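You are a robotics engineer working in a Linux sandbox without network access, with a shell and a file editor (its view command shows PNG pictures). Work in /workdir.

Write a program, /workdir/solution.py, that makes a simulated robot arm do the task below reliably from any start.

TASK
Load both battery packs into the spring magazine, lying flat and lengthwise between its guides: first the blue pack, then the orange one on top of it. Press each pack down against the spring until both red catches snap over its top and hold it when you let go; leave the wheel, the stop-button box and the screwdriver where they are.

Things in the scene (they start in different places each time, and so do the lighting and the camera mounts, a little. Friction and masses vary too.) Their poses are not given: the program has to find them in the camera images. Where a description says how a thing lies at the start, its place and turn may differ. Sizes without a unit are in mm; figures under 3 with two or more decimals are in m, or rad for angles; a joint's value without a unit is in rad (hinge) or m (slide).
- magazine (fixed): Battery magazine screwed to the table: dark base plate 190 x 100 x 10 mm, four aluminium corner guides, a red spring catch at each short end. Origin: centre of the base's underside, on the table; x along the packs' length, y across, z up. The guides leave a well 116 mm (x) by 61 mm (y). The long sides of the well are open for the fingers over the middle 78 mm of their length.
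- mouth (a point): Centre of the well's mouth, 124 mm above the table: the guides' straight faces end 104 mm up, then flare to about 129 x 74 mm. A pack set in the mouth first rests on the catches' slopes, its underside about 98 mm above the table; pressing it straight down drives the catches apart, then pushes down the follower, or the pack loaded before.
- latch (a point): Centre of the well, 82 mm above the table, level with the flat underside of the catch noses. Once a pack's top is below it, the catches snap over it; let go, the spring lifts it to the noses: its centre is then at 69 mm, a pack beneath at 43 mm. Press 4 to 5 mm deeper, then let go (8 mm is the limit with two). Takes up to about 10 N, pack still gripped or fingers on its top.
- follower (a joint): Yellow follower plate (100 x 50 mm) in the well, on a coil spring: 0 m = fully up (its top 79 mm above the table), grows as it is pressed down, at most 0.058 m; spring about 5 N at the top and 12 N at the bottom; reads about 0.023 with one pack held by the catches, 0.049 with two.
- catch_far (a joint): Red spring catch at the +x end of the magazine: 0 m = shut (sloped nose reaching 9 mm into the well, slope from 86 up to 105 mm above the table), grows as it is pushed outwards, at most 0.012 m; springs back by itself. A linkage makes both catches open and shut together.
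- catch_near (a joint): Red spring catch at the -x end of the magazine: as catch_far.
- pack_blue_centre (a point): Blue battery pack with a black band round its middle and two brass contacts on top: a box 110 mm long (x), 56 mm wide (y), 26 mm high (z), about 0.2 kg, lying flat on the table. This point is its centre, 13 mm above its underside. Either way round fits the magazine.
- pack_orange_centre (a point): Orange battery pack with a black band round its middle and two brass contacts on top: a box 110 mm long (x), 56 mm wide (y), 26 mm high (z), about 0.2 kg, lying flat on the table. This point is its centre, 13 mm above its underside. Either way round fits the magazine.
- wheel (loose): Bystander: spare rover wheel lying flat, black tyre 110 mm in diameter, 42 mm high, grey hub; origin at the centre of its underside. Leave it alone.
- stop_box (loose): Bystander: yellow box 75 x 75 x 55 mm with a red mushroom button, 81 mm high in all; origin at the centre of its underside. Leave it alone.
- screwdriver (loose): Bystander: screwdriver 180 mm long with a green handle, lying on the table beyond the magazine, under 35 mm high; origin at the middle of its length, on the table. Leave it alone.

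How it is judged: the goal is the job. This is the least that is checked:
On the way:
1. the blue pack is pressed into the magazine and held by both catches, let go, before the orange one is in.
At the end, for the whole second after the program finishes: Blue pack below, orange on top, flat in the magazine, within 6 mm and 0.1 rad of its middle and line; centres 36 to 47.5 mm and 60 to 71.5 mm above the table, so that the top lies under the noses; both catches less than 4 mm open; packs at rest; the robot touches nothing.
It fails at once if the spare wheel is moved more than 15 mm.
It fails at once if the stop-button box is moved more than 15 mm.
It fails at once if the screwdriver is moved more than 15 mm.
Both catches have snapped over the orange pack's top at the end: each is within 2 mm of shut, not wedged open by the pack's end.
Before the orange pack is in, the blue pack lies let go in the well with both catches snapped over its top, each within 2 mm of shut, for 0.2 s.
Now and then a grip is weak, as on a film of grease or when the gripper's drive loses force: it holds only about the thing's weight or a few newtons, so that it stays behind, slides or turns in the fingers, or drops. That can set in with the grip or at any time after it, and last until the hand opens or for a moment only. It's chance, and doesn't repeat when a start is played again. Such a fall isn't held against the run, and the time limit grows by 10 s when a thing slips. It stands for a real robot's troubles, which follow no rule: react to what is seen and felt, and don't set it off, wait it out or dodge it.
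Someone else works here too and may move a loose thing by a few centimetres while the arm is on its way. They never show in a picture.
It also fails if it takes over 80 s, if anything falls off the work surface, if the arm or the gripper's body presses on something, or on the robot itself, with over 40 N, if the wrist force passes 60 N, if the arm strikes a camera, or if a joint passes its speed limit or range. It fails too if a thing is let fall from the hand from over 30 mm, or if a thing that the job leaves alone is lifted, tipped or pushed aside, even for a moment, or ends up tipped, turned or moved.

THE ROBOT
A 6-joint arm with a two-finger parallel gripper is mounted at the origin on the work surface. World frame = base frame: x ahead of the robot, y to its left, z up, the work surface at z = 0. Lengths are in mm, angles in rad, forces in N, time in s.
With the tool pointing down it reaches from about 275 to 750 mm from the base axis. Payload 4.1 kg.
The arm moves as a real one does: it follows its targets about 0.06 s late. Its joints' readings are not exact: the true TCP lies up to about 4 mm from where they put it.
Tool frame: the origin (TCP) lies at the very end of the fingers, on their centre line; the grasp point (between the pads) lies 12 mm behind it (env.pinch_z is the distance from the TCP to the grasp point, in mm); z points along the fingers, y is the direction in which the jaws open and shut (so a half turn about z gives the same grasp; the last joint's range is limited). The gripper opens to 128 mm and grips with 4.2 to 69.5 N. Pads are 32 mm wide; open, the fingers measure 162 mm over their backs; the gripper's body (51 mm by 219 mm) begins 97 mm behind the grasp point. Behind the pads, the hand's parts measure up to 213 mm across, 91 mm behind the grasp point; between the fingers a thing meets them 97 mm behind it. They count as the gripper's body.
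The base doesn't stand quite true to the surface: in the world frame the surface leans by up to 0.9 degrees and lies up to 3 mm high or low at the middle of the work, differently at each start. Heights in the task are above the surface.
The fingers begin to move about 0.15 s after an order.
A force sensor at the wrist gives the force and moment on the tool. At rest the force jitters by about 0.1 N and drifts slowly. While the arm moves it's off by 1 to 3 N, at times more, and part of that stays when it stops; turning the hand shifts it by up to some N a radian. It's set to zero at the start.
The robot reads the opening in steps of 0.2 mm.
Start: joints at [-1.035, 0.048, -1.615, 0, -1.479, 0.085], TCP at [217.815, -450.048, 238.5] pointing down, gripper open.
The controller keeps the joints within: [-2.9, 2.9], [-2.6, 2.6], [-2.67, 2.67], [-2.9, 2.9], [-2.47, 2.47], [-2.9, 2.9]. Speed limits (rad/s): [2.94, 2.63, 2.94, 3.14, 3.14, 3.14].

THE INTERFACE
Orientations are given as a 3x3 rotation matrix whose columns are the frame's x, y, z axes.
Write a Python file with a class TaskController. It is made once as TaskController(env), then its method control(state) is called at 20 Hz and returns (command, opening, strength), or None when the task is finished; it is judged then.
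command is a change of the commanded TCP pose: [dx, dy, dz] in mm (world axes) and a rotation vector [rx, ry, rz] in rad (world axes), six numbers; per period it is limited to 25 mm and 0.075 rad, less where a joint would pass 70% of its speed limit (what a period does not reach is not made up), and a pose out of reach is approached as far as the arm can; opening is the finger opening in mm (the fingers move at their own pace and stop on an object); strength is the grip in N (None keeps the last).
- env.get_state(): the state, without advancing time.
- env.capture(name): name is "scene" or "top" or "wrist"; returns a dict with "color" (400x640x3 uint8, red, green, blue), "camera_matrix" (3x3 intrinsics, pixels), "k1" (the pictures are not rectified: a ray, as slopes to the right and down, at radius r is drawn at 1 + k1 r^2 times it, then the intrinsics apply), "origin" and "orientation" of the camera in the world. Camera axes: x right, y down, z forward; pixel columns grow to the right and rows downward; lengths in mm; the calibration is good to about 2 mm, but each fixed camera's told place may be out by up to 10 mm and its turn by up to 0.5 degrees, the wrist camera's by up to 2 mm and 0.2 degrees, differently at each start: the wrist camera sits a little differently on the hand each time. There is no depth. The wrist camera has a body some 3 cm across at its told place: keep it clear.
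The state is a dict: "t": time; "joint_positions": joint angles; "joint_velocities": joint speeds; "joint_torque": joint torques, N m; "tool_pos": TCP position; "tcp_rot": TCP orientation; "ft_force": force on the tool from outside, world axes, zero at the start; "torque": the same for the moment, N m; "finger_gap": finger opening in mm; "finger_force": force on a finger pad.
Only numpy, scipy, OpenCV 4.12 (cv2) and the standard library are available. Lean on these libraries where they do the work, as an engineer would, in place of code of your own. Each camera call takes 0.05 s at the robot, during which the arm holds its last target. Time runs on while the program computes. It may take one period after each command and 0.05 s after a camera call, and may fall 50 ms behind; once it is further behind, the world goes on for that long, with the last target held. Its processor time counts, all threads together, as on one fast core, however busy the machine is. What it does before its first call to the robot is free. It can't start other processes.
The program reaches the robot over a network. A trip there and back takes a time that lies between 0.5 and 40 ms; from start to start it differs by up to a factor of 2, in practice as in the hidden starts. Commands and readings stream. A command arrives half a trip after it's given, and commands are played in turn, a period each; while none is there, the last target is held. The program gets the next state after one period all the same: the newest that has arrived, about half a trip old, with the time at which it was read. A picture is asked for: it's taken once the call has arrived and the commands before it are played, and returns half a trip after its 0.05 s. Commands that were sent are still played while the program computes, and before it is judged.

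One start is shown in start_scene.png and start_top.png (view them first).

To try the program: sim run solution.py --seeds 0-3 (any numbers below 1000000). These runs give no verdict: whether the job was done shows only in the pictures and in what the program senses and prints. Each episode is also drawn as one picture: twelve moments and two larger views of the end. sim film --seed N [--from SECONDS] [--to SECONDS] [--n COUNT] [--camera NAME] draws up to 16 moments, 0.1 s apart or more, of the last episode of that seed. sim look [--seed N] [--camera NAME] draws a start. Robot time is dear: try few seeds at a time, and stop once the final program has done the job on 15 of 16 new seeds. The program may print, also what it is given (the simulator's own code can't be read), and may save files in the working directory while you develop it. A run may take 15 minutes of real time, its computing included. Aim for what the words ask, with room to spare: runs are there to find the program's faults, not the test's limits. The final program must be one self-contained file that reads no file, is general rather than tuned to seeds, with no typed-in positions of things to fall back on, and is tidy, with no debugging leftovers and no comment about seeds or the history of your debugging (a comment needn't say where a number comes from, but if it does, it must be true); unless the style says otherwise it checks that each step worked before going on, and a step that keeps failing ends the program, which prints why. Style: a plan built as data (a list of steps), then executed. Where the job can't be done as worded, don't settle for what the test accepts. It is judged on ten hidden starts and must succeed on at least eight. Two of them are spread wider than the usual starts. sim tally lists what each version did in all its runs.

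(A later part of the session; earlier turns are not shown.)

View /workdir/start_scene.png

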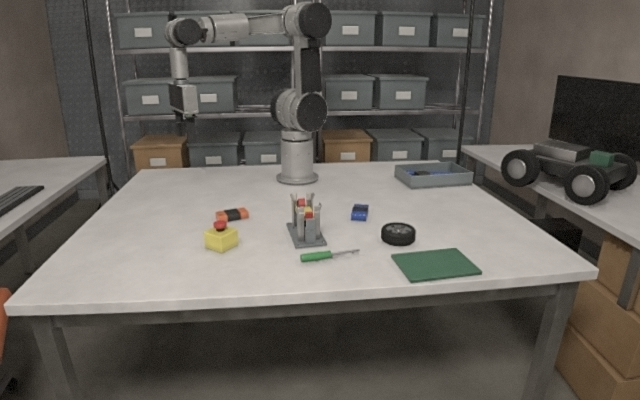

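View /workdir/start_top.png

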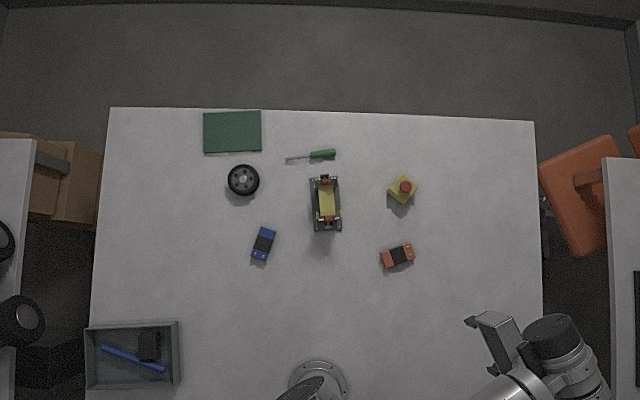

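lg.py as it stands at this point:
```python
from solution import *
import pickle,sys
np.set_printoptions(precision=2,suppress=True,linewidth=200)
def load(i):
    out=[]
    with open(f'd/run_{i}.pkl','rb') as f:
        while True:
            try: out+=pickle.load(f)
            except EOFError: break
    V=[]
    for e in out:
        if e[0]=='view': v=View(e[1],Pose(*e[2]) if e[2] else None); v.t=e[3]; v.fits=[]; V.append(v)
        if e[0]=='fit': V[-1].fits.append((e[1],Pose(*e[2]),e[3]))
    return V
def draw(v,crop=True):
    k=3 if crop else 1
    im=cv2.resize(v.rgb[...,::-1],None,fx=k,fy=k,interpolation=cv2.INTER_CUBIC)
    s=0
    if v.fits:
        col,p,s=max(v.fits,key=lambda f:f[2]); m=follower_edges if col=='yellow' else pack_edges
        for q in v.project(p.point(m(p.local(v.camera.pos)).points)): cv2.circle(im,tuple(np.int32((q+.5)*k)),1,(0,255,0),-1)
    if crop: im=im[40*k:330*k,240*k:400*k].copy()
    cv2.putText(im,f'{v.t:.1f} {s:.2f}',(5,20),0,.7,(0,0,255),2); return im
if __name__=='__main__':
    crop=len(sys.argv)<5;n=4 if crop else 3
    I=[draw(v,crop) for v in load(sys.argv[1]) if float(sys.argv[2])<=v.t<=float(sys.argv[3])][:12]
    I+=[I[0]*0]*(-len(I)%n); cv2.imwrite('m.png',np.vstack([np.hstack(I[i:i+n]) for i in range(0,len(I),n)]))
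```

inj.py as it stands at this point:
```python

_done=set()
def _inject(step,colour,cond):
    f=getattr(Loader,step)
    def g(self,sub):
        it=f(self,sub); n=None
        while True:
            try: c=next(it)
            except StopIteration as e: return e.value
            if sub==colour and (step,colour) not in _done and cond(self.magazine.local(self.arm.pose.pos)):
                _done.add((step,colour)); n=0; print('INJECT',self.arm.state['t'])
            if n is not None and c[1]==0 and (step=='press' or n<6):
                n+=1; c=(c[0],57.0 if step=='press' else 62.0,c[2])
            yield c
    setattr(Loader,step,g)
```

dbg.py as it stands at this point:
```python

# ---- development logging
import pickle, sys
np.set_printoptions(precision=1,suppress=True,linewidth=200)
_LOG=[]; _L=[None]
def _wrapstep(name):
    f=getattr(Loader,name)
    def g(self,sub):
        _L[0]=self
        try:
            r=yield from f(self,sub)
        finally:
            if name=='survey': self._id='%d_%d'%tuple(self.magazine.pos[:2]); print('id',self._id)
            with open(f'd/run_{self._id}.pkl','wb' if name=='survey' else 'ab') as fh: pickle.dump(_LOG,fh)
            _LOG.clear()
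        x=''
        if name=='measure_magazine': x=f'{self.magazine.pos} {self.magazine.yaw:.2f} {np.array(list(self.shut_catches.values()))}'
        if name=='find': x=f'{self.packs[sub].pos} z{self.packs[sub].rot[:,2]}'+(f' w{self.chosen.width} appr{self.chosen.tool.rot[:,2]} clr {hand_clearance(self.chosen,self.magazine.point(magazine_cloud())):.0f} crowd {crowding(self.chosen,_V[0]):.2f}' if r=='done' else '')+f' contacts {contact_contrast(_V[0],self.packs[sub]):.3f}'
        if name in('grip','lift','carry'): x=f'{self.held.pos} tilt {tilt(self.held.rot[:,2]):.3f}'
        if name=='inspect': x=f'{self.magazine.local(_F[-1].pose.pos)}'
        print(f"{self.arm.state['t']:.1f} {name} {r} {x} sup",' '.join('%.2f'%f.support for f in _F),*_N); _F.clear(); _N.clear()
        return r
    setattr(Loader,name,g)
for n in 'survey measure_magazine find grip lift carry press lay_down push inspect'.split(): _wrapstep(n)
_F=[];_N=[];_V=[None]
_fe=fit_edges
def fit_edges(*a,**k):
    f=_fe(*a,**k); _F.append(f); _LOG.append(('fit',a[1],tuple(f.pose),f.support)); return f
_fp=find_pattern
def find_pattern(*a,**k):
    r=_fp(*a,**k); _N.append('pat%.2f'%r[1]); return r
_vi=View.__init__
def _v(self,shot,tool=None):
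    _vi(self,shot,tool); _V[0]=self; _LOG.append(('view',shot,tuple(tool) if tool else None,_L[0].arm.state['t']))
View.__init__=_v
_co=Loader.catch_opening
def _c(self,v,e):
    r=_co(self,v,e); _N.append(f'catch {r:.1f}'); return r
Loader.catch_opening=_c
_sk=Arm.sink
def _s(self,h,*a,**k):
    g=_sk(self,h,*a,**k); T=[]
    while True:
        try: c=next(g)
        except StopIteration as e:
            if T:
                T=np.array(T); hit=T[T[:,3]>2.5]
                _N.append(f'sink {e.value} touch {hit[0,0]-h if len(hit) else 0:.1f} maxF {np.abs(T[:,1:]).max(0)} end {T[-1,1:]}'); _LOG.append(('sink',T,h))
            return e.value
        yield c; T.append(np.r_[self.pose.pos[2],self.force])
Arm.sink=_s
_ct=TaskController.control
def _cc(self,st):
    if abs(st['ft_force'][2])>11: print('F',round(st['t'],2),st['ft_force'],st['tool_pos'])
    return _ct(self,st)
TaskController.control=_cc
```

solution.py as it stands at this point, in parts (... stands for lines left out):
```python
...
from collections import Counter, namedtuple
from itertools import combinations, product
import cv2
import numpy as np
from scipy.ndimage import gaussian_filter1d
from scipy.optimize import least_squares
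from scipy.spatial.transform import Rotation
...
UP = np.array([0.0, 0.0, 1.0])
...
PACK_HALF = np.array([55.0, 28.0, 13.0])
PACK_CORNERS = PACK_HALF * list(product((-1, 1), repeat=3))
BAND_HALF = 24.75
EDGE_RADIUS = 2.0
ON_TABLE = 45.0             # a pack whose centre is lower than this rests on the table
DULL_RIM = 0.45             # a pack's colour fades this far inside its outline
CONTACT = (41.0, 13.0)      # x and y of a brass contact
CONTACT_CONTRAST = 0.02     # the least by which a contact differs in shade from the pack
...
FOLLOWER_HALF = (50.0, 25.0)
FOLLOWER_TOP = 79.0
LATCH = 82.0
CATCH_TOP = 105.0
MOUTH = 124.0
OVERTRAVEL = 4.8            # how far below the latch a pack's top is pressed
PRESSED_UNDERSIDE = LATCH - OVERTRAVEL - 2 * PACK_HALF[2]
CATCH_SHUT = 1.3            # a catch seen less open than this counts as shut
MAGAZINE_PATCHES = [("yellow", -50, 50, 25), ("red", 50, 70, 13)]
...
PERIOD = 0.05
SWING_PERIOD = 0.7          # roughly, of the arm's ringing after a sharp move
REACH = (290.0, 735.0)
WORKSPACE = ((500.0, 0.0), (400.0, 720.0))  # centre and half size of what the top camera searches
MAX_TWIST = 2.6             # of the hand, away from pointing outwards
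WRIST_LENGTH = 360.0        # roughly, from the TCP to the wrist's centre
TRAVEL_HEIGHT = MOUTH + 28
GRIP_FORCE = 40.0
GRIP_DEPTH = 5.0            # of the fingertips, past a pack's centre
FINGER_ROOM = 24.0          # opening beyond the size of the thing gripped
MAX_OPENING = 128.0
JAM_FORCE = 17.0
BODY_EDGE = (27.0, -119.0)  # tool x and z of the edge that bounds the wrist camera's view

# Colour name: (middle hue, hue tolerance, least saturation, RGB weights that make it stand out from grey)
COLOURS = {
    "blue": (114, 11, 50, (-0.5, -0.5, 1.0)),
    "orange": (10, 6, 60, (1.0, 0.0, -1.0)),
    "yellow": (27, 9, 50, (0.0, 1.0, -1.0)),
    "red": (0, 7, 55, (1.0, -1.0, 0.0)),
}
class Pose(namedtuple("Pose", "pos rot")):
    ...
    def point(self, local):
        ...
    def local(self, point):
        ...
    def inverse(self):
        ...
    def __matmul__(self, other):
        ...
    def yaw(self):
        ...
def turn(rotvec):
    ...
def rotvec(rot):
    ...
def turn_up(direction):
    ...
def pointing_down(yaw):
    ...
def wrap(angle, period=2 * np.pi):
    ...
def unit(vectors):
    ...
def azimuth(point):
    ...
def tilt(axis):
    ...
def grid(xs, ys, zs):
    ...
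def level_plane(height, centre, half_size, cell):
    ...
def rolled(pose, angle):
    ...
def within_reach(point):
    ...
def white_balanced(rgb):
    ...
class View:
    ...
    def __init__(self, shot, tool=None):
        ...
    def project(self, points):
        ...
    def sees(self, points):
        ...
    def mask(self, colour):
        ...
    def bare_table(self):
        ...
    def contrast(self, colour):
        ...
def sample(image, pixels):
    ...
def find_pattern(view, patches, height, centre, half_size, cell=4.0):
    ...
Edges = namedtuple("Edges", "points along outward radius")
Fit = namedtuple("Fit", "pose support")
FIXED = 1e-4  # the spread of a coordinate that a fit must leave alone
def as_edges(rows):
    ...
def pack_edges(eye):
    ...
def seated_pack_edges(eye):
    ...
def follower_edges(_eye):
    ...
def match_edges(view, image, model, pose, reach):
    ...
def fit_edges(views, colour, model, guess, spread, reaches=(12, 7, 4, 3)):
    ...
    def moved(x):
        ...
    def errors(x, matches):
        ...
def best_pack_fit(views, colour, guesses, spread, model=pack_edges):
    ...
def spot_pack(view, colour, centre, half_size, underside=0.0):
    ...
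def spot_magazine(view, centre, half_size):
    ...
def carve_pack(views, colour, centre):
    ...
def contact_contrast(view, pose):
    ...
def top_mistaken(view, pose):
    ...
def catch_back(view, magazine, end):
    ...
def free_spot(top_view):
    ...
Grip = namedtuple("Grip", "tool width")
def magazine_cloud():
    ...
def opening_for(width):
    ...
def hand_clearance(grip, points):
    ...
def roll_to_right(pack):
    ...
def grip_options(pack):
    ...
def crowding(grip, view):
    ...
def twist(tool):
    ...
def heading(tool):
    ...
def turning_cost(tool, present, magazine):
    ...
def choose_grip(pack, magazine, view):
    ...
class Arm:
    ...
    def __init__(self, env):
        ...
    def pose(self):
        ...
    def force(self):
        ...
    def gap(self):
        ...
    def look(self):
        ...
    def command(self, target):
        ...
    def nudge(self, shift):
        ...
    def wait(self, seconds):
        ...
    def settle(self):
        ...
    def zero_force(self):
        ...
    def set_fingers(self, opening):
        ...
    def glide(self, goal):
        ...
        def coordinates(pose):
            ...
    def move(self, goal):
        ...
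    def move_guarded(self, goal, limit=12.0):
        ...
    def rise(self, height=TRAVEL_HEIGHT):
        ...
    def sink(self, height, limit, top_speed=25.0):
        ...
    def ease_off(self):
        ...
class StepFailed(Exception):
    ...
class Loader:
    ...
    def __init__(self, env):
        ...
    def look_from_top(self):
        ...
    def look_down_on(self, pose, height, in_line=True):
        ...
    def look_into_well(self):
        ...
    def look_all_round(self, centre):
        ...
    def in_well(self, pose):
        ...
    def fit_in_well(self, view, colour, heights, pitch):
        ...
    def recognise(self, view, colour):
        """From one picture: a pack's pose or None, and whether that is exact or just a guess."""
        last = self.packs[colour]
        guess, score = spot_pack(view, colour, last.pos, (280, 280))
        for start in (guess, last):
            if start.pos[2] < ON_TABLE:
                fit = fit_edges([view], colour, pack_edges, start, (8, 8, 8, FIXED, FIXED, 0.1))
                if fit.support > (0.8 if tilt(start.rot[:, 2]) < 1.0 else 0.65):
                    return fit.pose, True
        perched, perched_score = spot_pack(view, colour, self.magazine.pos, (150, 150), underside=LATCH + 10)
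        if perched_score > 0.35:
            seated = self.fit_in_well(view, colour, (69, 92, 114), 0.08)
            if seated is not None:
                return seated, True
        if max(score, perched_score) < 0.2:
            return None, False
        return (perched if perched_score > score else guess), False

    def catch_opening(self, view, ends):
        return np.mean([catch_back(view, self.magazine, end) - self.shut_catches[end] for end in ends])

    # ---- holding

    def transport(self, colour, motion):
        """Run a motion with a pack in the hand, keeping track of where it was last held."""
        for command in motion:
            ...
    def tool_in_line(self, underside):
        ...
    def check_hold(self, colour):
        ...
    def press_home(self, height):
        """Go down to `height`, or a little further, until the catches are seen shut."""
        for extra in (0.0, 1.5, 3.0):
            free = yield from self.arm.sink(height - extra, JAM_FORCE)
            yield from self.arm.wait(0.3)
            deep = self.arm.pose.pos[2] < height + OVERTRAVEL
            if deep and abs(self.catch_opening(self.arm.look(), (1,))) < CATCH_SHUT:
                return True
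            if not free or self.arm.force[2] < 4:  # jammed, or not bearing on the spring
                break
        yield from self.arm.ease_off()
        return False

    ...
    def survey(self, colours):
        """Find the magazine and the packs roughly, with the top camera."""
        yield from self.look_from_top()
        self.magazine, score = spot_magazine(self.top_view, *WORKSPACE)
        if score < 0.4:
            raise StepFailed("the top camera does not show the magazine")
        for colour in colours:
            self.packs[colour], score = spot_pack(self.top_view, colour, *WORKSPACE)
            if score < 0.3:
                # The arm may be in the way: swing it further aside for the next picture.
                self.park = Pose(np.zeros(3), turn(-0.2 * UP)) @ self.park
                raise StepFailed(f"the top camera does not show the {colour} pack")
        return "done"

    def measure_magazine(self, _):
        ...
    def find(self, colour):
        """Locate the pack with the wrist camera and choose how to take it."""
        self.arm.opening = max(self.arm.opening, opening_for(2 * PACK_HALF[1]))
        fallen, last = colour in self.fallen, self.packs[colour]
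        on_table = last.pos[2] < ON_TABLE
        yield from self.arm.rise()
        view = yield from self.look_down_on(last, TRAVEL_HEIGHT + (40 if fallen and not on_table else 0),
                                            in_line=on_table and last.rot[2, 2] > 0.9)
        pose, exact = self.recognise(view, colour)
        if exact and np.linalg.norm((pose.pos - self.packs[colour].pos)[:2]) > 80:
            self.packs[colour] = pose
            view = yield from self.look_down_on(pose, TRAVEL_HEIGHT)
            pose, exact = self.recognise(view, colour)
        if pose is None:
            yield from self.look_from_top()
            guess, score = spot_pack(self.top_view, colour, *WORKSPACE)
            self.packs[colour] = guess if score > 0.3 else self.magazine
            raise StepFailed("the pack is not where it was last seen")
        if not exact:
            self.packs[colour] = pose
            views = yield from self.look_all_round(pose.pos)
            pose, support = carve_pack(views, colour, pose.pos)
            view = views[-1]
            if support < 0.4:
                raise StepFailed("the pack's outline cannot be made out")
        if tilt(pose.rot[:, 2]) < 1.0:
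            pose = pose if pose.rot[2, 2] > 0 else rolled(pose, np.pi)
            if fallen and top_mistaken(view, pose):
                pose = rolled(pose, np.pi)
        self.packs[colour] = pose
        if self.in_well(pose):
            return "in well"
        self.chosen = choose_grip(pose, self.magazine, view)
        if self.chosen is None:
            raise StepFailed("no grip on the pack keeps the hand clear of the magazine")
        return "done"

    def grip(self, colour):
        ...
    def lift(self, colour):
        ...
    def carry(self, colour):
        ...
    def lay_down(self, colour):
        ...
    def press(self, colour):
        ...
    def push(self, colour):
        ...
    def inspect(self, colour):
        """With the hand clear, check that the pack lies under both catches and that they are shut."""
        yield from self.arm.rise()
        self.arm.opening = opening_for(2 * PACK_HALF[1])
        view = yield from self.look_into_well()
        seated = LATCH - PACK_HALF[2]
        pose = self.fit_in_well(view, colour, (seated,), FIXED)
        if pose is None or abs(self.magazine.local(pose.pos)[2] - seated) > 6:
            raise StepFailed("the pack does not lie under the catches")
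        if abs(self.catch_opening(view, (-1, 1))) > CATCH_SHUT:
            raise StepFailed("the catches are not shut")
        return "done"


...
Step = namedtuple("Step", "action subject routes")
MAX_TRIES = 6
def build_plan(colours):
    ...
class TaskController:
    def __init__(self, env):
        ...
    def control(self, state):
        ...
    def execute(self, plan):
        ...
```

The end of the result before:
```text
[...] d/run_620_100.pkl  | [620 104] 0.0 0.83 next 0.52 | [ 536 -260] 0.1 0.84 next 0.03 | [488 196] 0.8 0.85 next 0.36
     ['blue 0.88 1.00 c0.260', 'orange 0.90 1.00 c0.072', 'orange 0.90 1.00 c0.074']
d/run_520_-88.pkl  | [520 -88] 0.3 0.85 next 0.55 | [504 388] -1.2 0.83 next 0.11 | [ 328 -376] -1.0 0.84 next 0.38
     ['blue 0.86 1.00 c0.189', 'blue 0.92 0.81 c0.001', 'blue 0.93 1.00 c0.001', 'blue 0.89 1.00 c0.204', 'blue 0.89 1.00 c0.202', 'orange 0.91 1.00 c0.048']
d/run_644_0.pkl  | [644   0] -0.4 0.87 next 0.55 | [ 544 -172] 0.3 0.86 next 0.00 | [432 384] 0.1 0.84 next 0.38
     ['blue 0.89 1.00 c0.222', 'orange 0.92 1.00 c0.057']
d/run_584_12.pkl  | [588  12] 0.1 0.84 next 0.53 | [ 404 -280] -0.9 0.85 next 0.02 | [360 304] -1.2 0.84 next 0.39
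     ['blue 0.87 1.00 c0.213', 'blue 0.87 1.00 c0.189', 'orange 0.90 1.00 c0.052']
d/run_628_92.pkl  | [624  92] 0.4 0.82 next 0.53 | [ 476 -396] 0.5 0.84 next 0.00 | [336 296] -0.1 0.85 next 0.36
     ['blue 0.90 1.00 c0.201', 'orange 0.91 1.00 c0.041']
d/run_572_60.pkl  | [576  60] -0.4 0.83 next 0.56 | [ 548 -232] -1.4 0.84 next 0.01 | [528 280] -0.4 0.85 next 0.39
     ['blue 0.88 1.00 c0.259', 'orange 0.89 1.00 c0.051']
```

```bash
cd /workdir; python3 - <<'E'
s=open('solution.py').read()
def rep(a,b):
    global s
    assert a in s,a
    s=s.replace(a,b)
rep("if score < 0.4:","if score < MAGAZINE_SCORE:");rep("if score < 0.3:","if score < PACK_SCORE:");rep("if score > 0.3 else","if score > PACK_SCORE else")
rep("perched_score > 0.35","perched_score > PACK_SCORE");rep("perched_score) < 0.2","perched_score) < PACK_SCORE")
rep("# Colour name:","# The least pattern scores that count as a sighting\nMAGAZINE_SCORE = 0.62\nPACK_SCORE = 0.44\n\n# Colour name:")
open('solution.py','w').write(s)
E
(cat solution.py dbg.py; sed "s/step=='press' or n<6/n<5/; s/57.0 if/62.0 if/" inj.py; echo "_inject('press','orange',lambda p:p[2]<136)")>devA.py; sim run devA.py --seeds 46
```

```text
seed 46: ran (45.88 s, 0.34 s of it while the program computed)
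  peaks (forces smoothed over 0.04 s; joint_speed as a share of its limit): {'wrist_N': 8.53, 'joint_speed': 0.5}
  printed:
    id 712_-52
    0.0 survey done  sup  pat0.86 pat0.84 pat0.85
    4.4 measure_magazine done [713.7 -46.4  -1.7] 0.12 [68.3 68. ] sup 1.00 0.99 pat0.90
    6.6 find done [ 516.  -170.6   11.9] z[-0. -0.  1.] w56.0 appr[ 0. -0. -1.] clr 79 crowd 0.00 contacts 0.250 sup 1.00 pat0.89
    10.0 grip done [-0.  -0.1 -5.9] tilt 0.000 sup 1.00 1.00
    11.6 lift done [-0.3 -0.6 -5.4] tilt 0.000 sup 0.95 0.97
    13.8 carry done [-0.3 -0.1 -5.7] tilt 0.000 sup 0.81 0.83
    19.7 press done  sup  sink True touch 46.4 maxF [5.3 2.5 9. ] end [ 1.  -1.1  7.9] catch -0.7
    22.3 inspect done [ 0.9  0.1 69.2] sup 0.72 catch 0.0
    24.2 find done [642.7 258.    8.2] z[-0. -0.  1.] w56.0 appr[-0.  0. -1.] clr 205 crowd 0.00 contacts 0.053 sup 1.00 pat0.90
    27.6 grip done [-0.1  0.1 -6.2] tilt 0.000 sup 1.00 1.00
    29.1 lift done [-0.3 -0.3 -5.6] tilt 0.000 sup 1.00 1.00
    31.2 carry done [-0.  -0.1 -6.4] tilt 0.000 sup 0.93 0.93
    INJECT 32.8
    34.4 s: press orange failed: the catches did not shut over the gripped pack.
    36.8 find in well [713.3 -47.1 101.4] z[-0.  0.  1.] contacts 0.056 sup 0.29 0.66 0.93 0.93 sink False touch 0.0 maxF [0.5 0.4 2.5] end [ 0.1 -0.4  1.8] pat0.54 pat0.87
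    F 39.79 [-2.3 -1.8 11.2] [713.7 -46.4 109.9]
    42.0 push done  sup  sink True touch 37.7 maxF [ 2.1  2.  11.3] end [-0.8 -1.5  6.8] catch -0.5
    44.6 inspect done [-0.8 -0.7 67.8] sup 0.88 catch 0.0
    Both packs are loaded and the catches are shut.
seed 46 drawn, picture: /workdir/pics/film_22_46.png
1 run
```

```bash
cd /workdir; python3 - <<'E'
s=open('solution.py').read()
def rep(a,b):
    global s
    assert a in s,a
    s=s.replace(a,b)
rep('''    def catch_opening(self, view, ends):
        return np.mean([catch_back(view, self.magazine, end) - self.shut_catches[end] for end in ends])
''','''    def catches_shut(self, view, ends):
        """Whether the linked catches are shut, judged at the given ends; far below zero means not seen."""
        opening = np.mean([catch_back(view, self.magazine, end) - self.shut_catches[end] for end in ends])
        return -2.5 < opening < CATCH_SHUT
''')
rep("abs(self.catch_opening(self.arm.look(), (1,))) < CATCH_SHUT","self.catches_shut(self.arm.look(), (1,))")
rep("abs(self.catch_opening(view, (-1, 1))) > CATCH_SHUT","not self.catches_shut(view, (-1, 1))")
open('solution.py','w').write(s)
import ast,re
names=[n.name for n in ast.walk(ast.parse(s)) if isinstance(n,ast.FunctionDef)]+re.findall(r'^([A-Z_]+) =',s,re.M)
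print('unused',[n for n in names if len(re.findall(r'\b'+n+r'\b',s))<2], re.findall(r'seed|pickle|open\(',s))
E
sim run solution.py --seeds 200-207
```

```text
unused ['__matmul__', 'control'] []
seed 200: ran (41.1 s, 0.13 s of it while the program computed)
  peaks (forces smoothed over 0.04 s; joint_speed as a share of its limit): {'wrist_N': 8.7, 'joint_speed': 0.51}
  printed:
    Both packs are loaded and the catches are shut.
seed 201: ran (40.86 s, 0.25 s of it while the program computed)
  peaks (forces smoothed over 0.04 s; joint_speed as a share of its limit): {'wrist_N': 8.31, 'joint_speed': 0.52}
  printed:
    Both packs are loaded and the catches are shut.
seed 202: ran (40.49 s, 0.28 s of it while the program computed)
  peaks (forces smoothed over 0.04 s; joint_speed as a share of its limit): {'wrist_N': 9.2, 'joint_speed': 0.31}
  printed:
    Both packs are loaded and the catches are shut.
seed 203: ran (39.96 s, 0.13 s of it while the program computed)
  peaks (forces smoothed over 0.04 s; joint_speed as a share of its limit): {'wrist_N': 9.0, 'joint_speed': 0.5}; upsets: ['pack_blue was moved 23 mm at 5.0 s']
  printed:
    Both packs are loaded and the catches are shut.
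seed 204: ran (40.24 s, 0.27 s of it while the program computed)
  peaks (forces smoothed over 0.04 s; joint_speed as a share of its limit): {'wrist_N': 8.26, 'joint_speed': 0.37}
  printed:
    Both packs are loaded and the catches are shut.
seed 205: ran (71.58 s, 0.6 s of it while the program computed)
  peaks (forces smoothed over 0.04 s; joint_speed as a share of its limit): {'wrist_N': 29.61, 'joint_speed': 0.33}; upsets: ['pack_blue was moved 21 mm at 4.5 s']
  printed:
    21.9 s: press blue failed: the catches did not shut over the gripped pack.
    31.6 s: push blue failed: the catches did not shut over the pushed pack.
    41.2 s: push blue failed: the catches did not shut over the pushed pack.
    50.9 s: push blue failed: the catches did not shut over the pushed pack.
    60.6 s: push blue failed: the catches did not shut over the pushed pack.
    70.2 s: push blue failed: the catches did not shut over the pushed pack.
    Giving up after 6 tries at find blue: the catches did not shut over the pushed pack.
seed 206: ran (49.27 s, 0.28 s of it while the program computed)
  peaks (forces smoothed over 0.04 s; joint_speed as a share of its limit): {'wrist_N': 21.72, 'joint_speed': 0.52}; upsets: ['pack_blue was moved 22 mm at 4.7 s']
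  printed:
    20.0 s: press blue failed: the catches did not shut over the gripped pack.
    Both packs are loaded and the catches are shut.
seed 207: ran (39.94 s, 0.25 s of it while the program computed)
  peaks (forces smoothed over 0.04 s; joint_speed as a share of its limit): {'wrist_N': 8.83, 'joint_speed': 0.51}; upsets: ['pack_blue was moved 16 mm at 1.0 s']
  printed:
    Both packs are loaded and the catches are shut.
seed 200 drawn, picture: /workdir/pics/film_30_200.png
seed 201 drawn, picture: /workdir/pics/film_30_201.png
seed 202 drawn, picture: /workdir/pics/film_30_202.png
seed 203 drawn, picture: /workdir/pics/film_30_203.png
seed 204 drawn, picture: /workdir/pics/film_30_204.png
seed 205 drawn, picture: /workdir/pics/film_30_205.png
seed 206 drawn, picture: /workdir/pics/film_30_206.png
seed 207 drawn, picture: /workdir/pics/film_30_207.png
8 run
```

```bash
cd /workdir; sim film --seed 205 --from 14 --to 32 --n 16 --camera wrist; cp "$(ls -t pics/* | head -1)" m.png;  sim film --seed 206 --from 14 --to 29 --n 16 --camera wrist; cp "$(ls -t pics/* | head -1)" m2.png
```

View /workdir/m.png

View /workdir/m2.png

```text
picture: /workdir/pics/part_1_205.png
picture: /workdir/pics/part_2_206.png
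```

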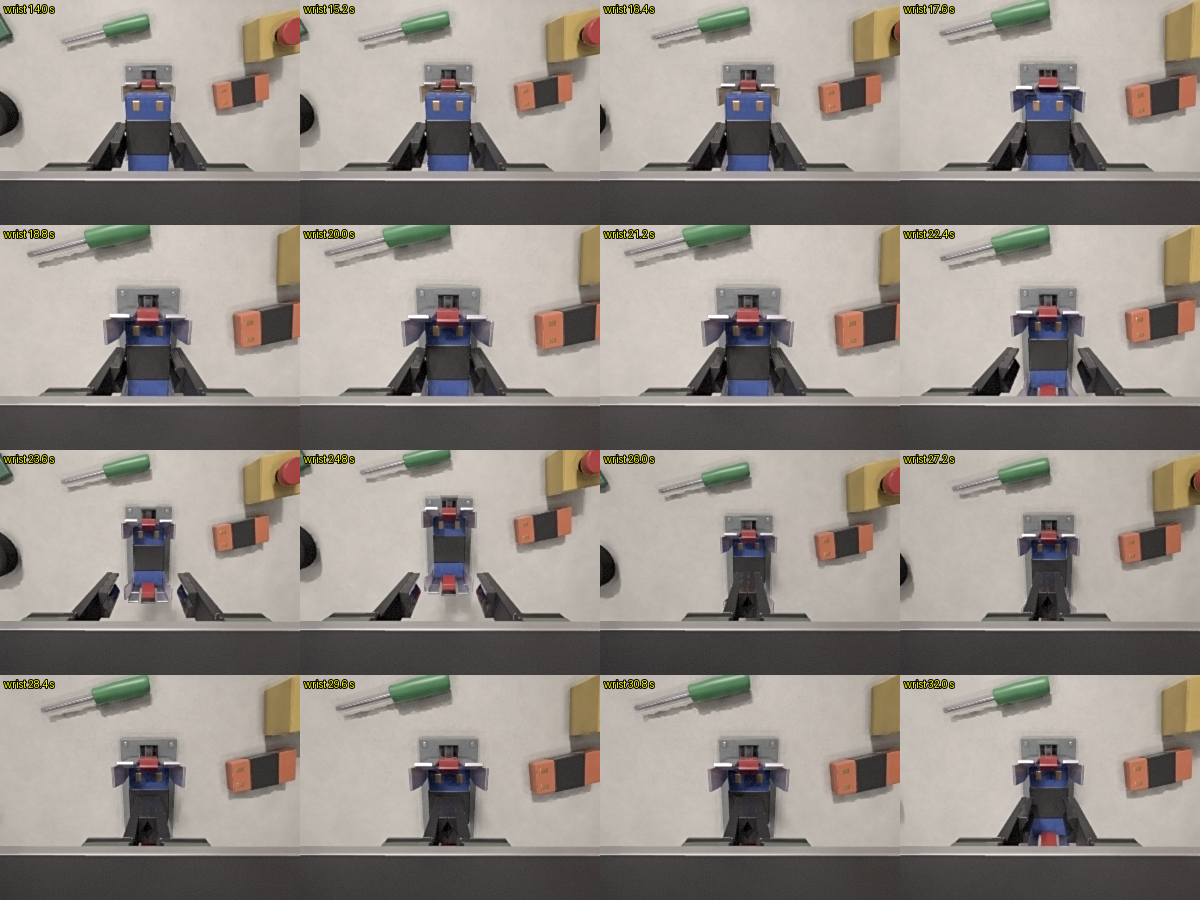

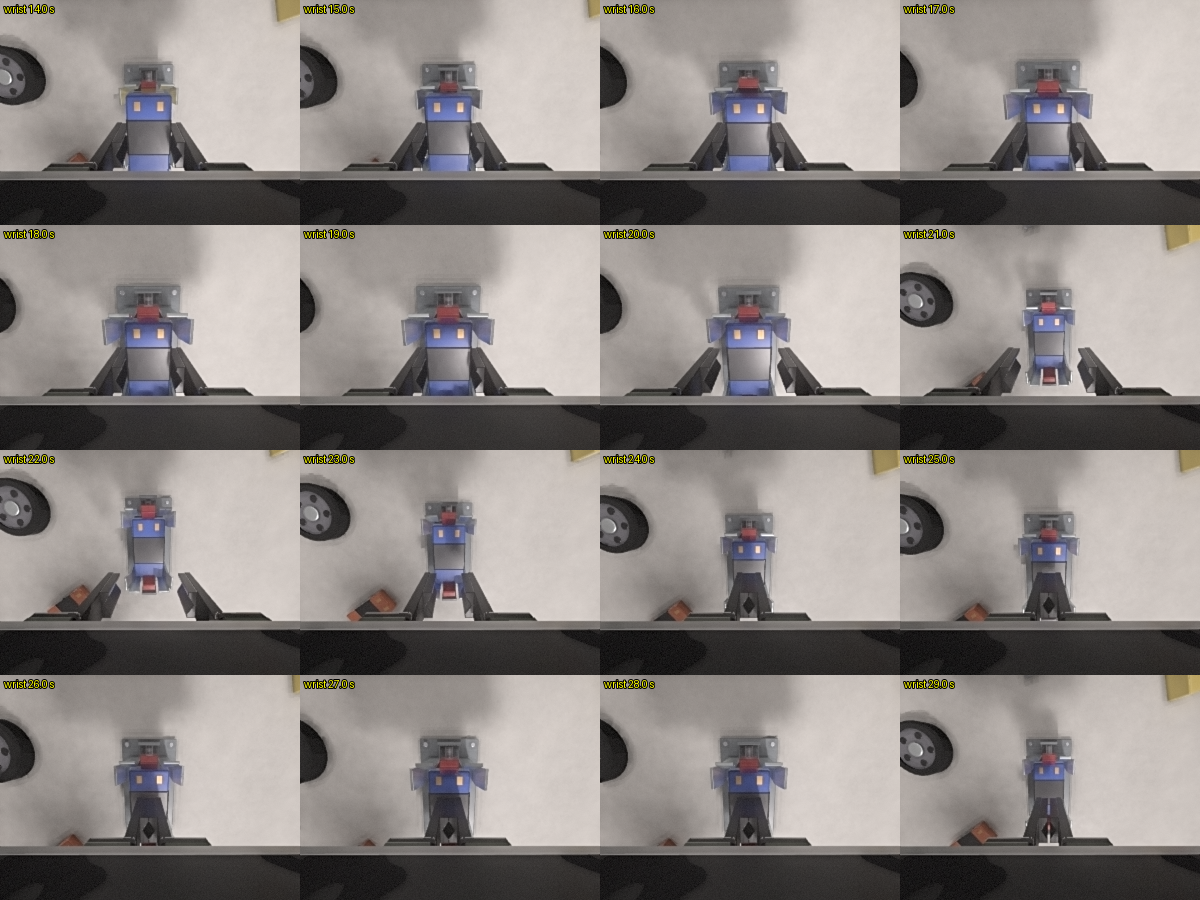

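```bash
cd /workdir; python3 - <<'E'
s=open('dbg.py').read()
s=s.replace("Loader.catch_opening","Loader.catches_shut").replace("f'catch {r:.1f}'","f'catch {r} {np.array([catch_back(v,self.magazine,k)-self.shut_catches[k] for k in e])}'")
s=s.replace("        x=''\n","        x=''; _LOG.append(('mag',tuple(self.magazine)))\n")
open('dbg.py','w').write(s)
E
(cat solution.py dbg.py; echo "MAX_TRIES=1")>dev.py; sim run dev.py --seeds 205
cat > t6.py <<'E'
from lg import *
import glob,os
xs=np.arange(44,82,1.);I=[]
for f in sorted(glob.glob('d/run_*'),key=os.path.getmtime)[::-1]:
    V=load(f[6:-4]); m=V[2].fits[0][1]; print(f,'ref',catch_back(V[2],m,1).round(1))
    for v in V[3:]:
        p=m.local(v.tool.pos) if v.tool else [99]*3
        if np.hypot(*p[:2])<10 and p[2]<90:
            P=grid(xs,np.linspace(-7,7,8),[105])[:,:,0]
            print('  ',round(v.t),catch_back(v,m,1).round(1),m.local(v.camera.pos)[0].round(),sample(v.contrast('red'),v.project(m.point(P))).mean(0).astype(int))
            I.append(cv2.resize(v.rgb[110:200,280:360,::-1],None,fx=3,fy=3,interpolation=2))
I+=[I[0]*0]*(-len(I)%8); cv2.imwrite('m.png',np.vstack([np.hstack(I[i:i+8]) for i in range(0,len(I),8)]))
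E
python3 t6.py
```

View /workdir/m.png

```text
seed 205: ran (22.99 s, 0.17 s of it while the program computed)
  peaks (forces smoothed over 0.04 s; joint_speed as a share of its limit): {'wrist_N': 18.51, 'joint_speed': 0.33}; upsets: ['pack_blue was moved 21 mm at 4.5 s']
  printed:
    id 588_4
    0.0 survey done  sup  pat0.84 pat0.84 pat0.83
    4.1 measure_magazine done [590.4   3.7  -0.5] -0.32 [68.2 68.4] sup 1.00 0.97 pat0.89
    6.2 find done [424.  129.3  10.3] z[-0. -0.  1.] w56.0 appr[-0.  0. -1.] clr 12 crowd 0.00 contacts 0.268 sup 1.00 pat0.88
    10.4 grip done [ 0.2 -0.4 -5.6] tilt 0.000 sup 0.85 0.97
    12.0 lift done [ 0.1 -0.4 -5.2] tilt 0.000 sup 0.93 0.93
    14.1 carry done [ 1.  -1.3 -6.7] tilt 0.000 sup 0.73 0.66
    F 21.41 [  4.7  -0.2 -21.7] [588.    2.3  59.2]
    21.7 s: press blue failed: the catches did not shut over the gripped pack.
    Giving up after 1 tries at find blue: the catches did not shut over the gripped pack.
seed 205 drawn, picture: /workdir/pics/film_31_205.png
1 run
d/run_588_4.pkl ref 68.4
   20 73.5 81.0 [-15 -14 -13 -11 -10  -9  -8  -7  -6  -5  -3   0  10  21  29  33  36  41  50  56  61  72  84  89  90  90  88  84  74  56  37  20   8   4   2   2   1   1]
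   20 70.3 81.0 [-8 -8 -7 -7 -6 -6 -5 -1  7 20 29 34 38 45 54 58 64 76 86 90 90 90 89 85 75 62 46 28 14  6  3  3  2  1  1  0  0  0]
   21 70.5 81.0 [-7 -7 -6 -6 -6 -5 -4 -1  6 19 28 32 34 41 51 58 63 76 86 90 91 91 90 85 73 61 47 29 14  6  4  3  2  1  1  0  0  0]
d/run_712_-52.pkl ref 68.0
   19 67.3 83.0 [-12 -12 -12 -11 -10  -9  -7   0  15  29  35  37  41  50  60  64  65  67  66  66  66  65  59  46  30  20  14   8   5   3   2   2   2   2   1   1   0   0]
   42 67.5 83.0 [47 46 45 44 41 40 39 41 45 49 51 52 54 56 59 60 61 61 62 62 62 62 58 47 33 22 15  9  5  3  2  2  2  2  1  1  1  1]
d/run_520_-88.pkl ref 67.9
   71 67.7 82.0 [-10  -9  -8  -6  -5  -3   0   8  23  38  45  49  53  59  66  69  70  69  68  64  60  58  54  44  28  16   8   3   0   0   0  -1  -1  -1  -1  -1  -1  -1]
d/run_636_-56.pkl ref 68.0
   63 67.8 82.0 [-17 -17 -16 -16 -15 -14 -13  -6  10  30  39  37  36  44  56  63  66  67  67  67  67  67  65  54  37  22  14   7   2   0   0   0   0   0   0   0   0   0]
d/run_620_100.pkl ref 68.3
   19 68.6 83.0 [-17 -16 -15 -14 -13 -12  -9  -5   4  17  26  30  33  45  69  91 102 107 109 109 109 109 108 101  83  59  39  22   8   1   0   0   0   0   0   0   0   0]
   55 68.5 83.0 [ 66  64  63  61  58  55  50  48  49  54  58  62  65  72  84  96 103 106 108 110 110 110 109 102  82  58  40  23   9   1   0   0   0   0   0   0   0   0]
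d/run_660_76.pkl ref 68.4
   20 73.5 84.0 [-19 -18 -17 -17 -17 -17 -17 -16 -14 -12 -11  -8  -3   7  19  26  27  30  40  60  80  93  99 103 104 104 104 102  94  74  48  27  13   5   2   1   0   1]
   21 68.8 84.0 [-17 -15 -14 -12 -11  -9  -8  -6   0  11  22  28  31  39  57  76  89  96 101 104 104 105 105 101  87  65  45  31  17   6   2   1   0   0   0   0   0   0]
   60 68.7 83.0 [ 50  48  45  42  39  35  32  30  33  39  46  50  53  57  68  79  88  95  99 102 102 102 102  97  81  58  41  27  14   5   2   1   1   0   0   0   0   0]
d/run_556_-12.pkl ref 68.3
   64 68.5 83.0 [53 53 52 52 50 49 49 49 53 59 65 66 66 66 66 67 66 64 65 67 67 67 66 62 49 31 18 10  6  3  2  2  1  1  1  1  1  1]
d/run_664_-12.pkl ref 68.2
   55 68.4 82.0 [-12 -11 -11 -11 -10  -9  -7  -3   9  25  35  40  43  47  52  55  56  57  57  57  57  58  58  53  42  30  20  11   5   3   2   1   1   1   1   1   1   1]
   73 68.1 83.0 [43 42 41 40 39 37 36 36 40 46 51 54 55 56 55 55 56 57 58 57 56 54 51 46 36 26 19 12  6  3  2  2  1  2  1  1  1  1]
d/run_644_0.pkl ref 68.4
   18 73.3 83.0 [-16 -16 -16 -17 -17 -17 -17 -16 -12  -6   4  12  16  19  21  22  23  25  31  43  54  60  61  62  62  62  63  62  55  39  19   7   2   0   0   0   0   0]
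   19 73.3 83.0 [-16 -16 -16 -17 -17 -17 -17 -16 -14  -8   2  12  16  19  21  22  23  25  32  43  55  61  61  62  62  62  63  62  55  40  19   7   2   0   0   0   0   0]
   19 73.3 83.0 [-16 -16 -16 -16 -17 -17 -17 -16 -12  -6   3  12  16  18  20  21  22  24  31  43  55  62  63  63  63  63  63  63  56  41  21   9   3   1   0   0   0   0]
   27 68.9 83.0 [-14 -14 -14 -15 -14 -14 -12  -4  12  36  54  59  59  57  58  58  60  60  60  59  59  59  59  57  48  31  17   9   4   1   0   0   0   0   0   0   0   0]
   44 73.7 83.0 [52 53 53 54 55 54 53 53 51 49 46 44 43 43 43 43 43 43 45 49 52 57 60 61 63 63 63 61 57 46 27 12  4  1  0  0  0  0]
   45 73.8 82.0 [52 52 53 54 55 55 53 53 51 51 47 44 43 43 43 43 42 42 44 48 52 56 59 62 63 63 64 64 61 51 30 13  4  1  1  0  0  0]
   46 73.7 83.0 [52 53 53 54 55 55 53 51 48 47 45 44 44 44 45 45 43 42 43 47 53 57 60 61 62 63 63 62 58 48 28 13  4  1  0  1  0  0]
   64 68.8 83.0 [52 53 52 52 51 50 50 51 56 63 68 70 68 66 64 62 61 60 59 59 59 60 60 57 48 31 18  9  5  2  0  0  0  0  0  0  0  0]
d/run_584_12.pkl ref 68.0
   25 67.9 83.0 [-11 -10  -9  -8  -7  -6  -4   1  11  24  31  36  44  62  79  89  92  90  90  90  90  90  88  78  60  44  33  21  10   4   2   1   1   1   1   1   1   2]
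   46 67.8 81.0 [46 44 41 38 34 31 30 32 38 44 48 50 56 68 81 89 91 90 90 90 90 91 88 77 56 39 28 16  7  3  2  1  1  1  1  1  2  2]
d/run_628_92.pkl ref 68.6
   20 68.5 81.0 [-8 -7 -7 -7 -6 -6 -5  0 10 23 31 35 36 40 46 50 53 55 55 56 56 57 57 53 41 26 14  6  2  0  0  0  0  0  0  0  0  0]
   37 68.6 80.0 [40 39 38 37 35 33 32 33 37 42 46 49 50 51 52 52 53 55 56 57 56 56 56 52 41 25 12  5  2  1  1  0  0  0  0  0  0  0]
d/run_572_60.pkl ref 68.0
   18 68.5 79.0 [-14 -14 -14 -13 -12 -10  -7   1  22  45  60  66  69  73  79  84  87  88  87  85  82  80  78  72  55  31  14   3   0  -1  -2  -2  -2  -2  -2  -3  -2  -2]
   35 68.5 81.0 [51 50 49 47 43 40 38 39 46 56 64 69 72 76 81 84 86 87 86 85 82 80 77 72 56 32 16  7  1  0 -2 -2 -2 -2 -2 -2 -2 -2]
d/run_588_-76.pkl ref 68.3
   18 68.6 80.0 [-17 -16 -16 -15 -15 -13 -12  -6   9  29  43  48  50  53  58  63  67  71  72  71  70  70  68  64  50  32  18   8   3   1   0   0   0   0   0   0   0   0]
   35 68.7 82.0 [54 53 52 50 48 46 45 45 49 55 60 62 64 66 68 69 69 70 71 71 70 69 69 65 53 34 19 10  4  1  0  0  0  0  0  0  0  0]
```

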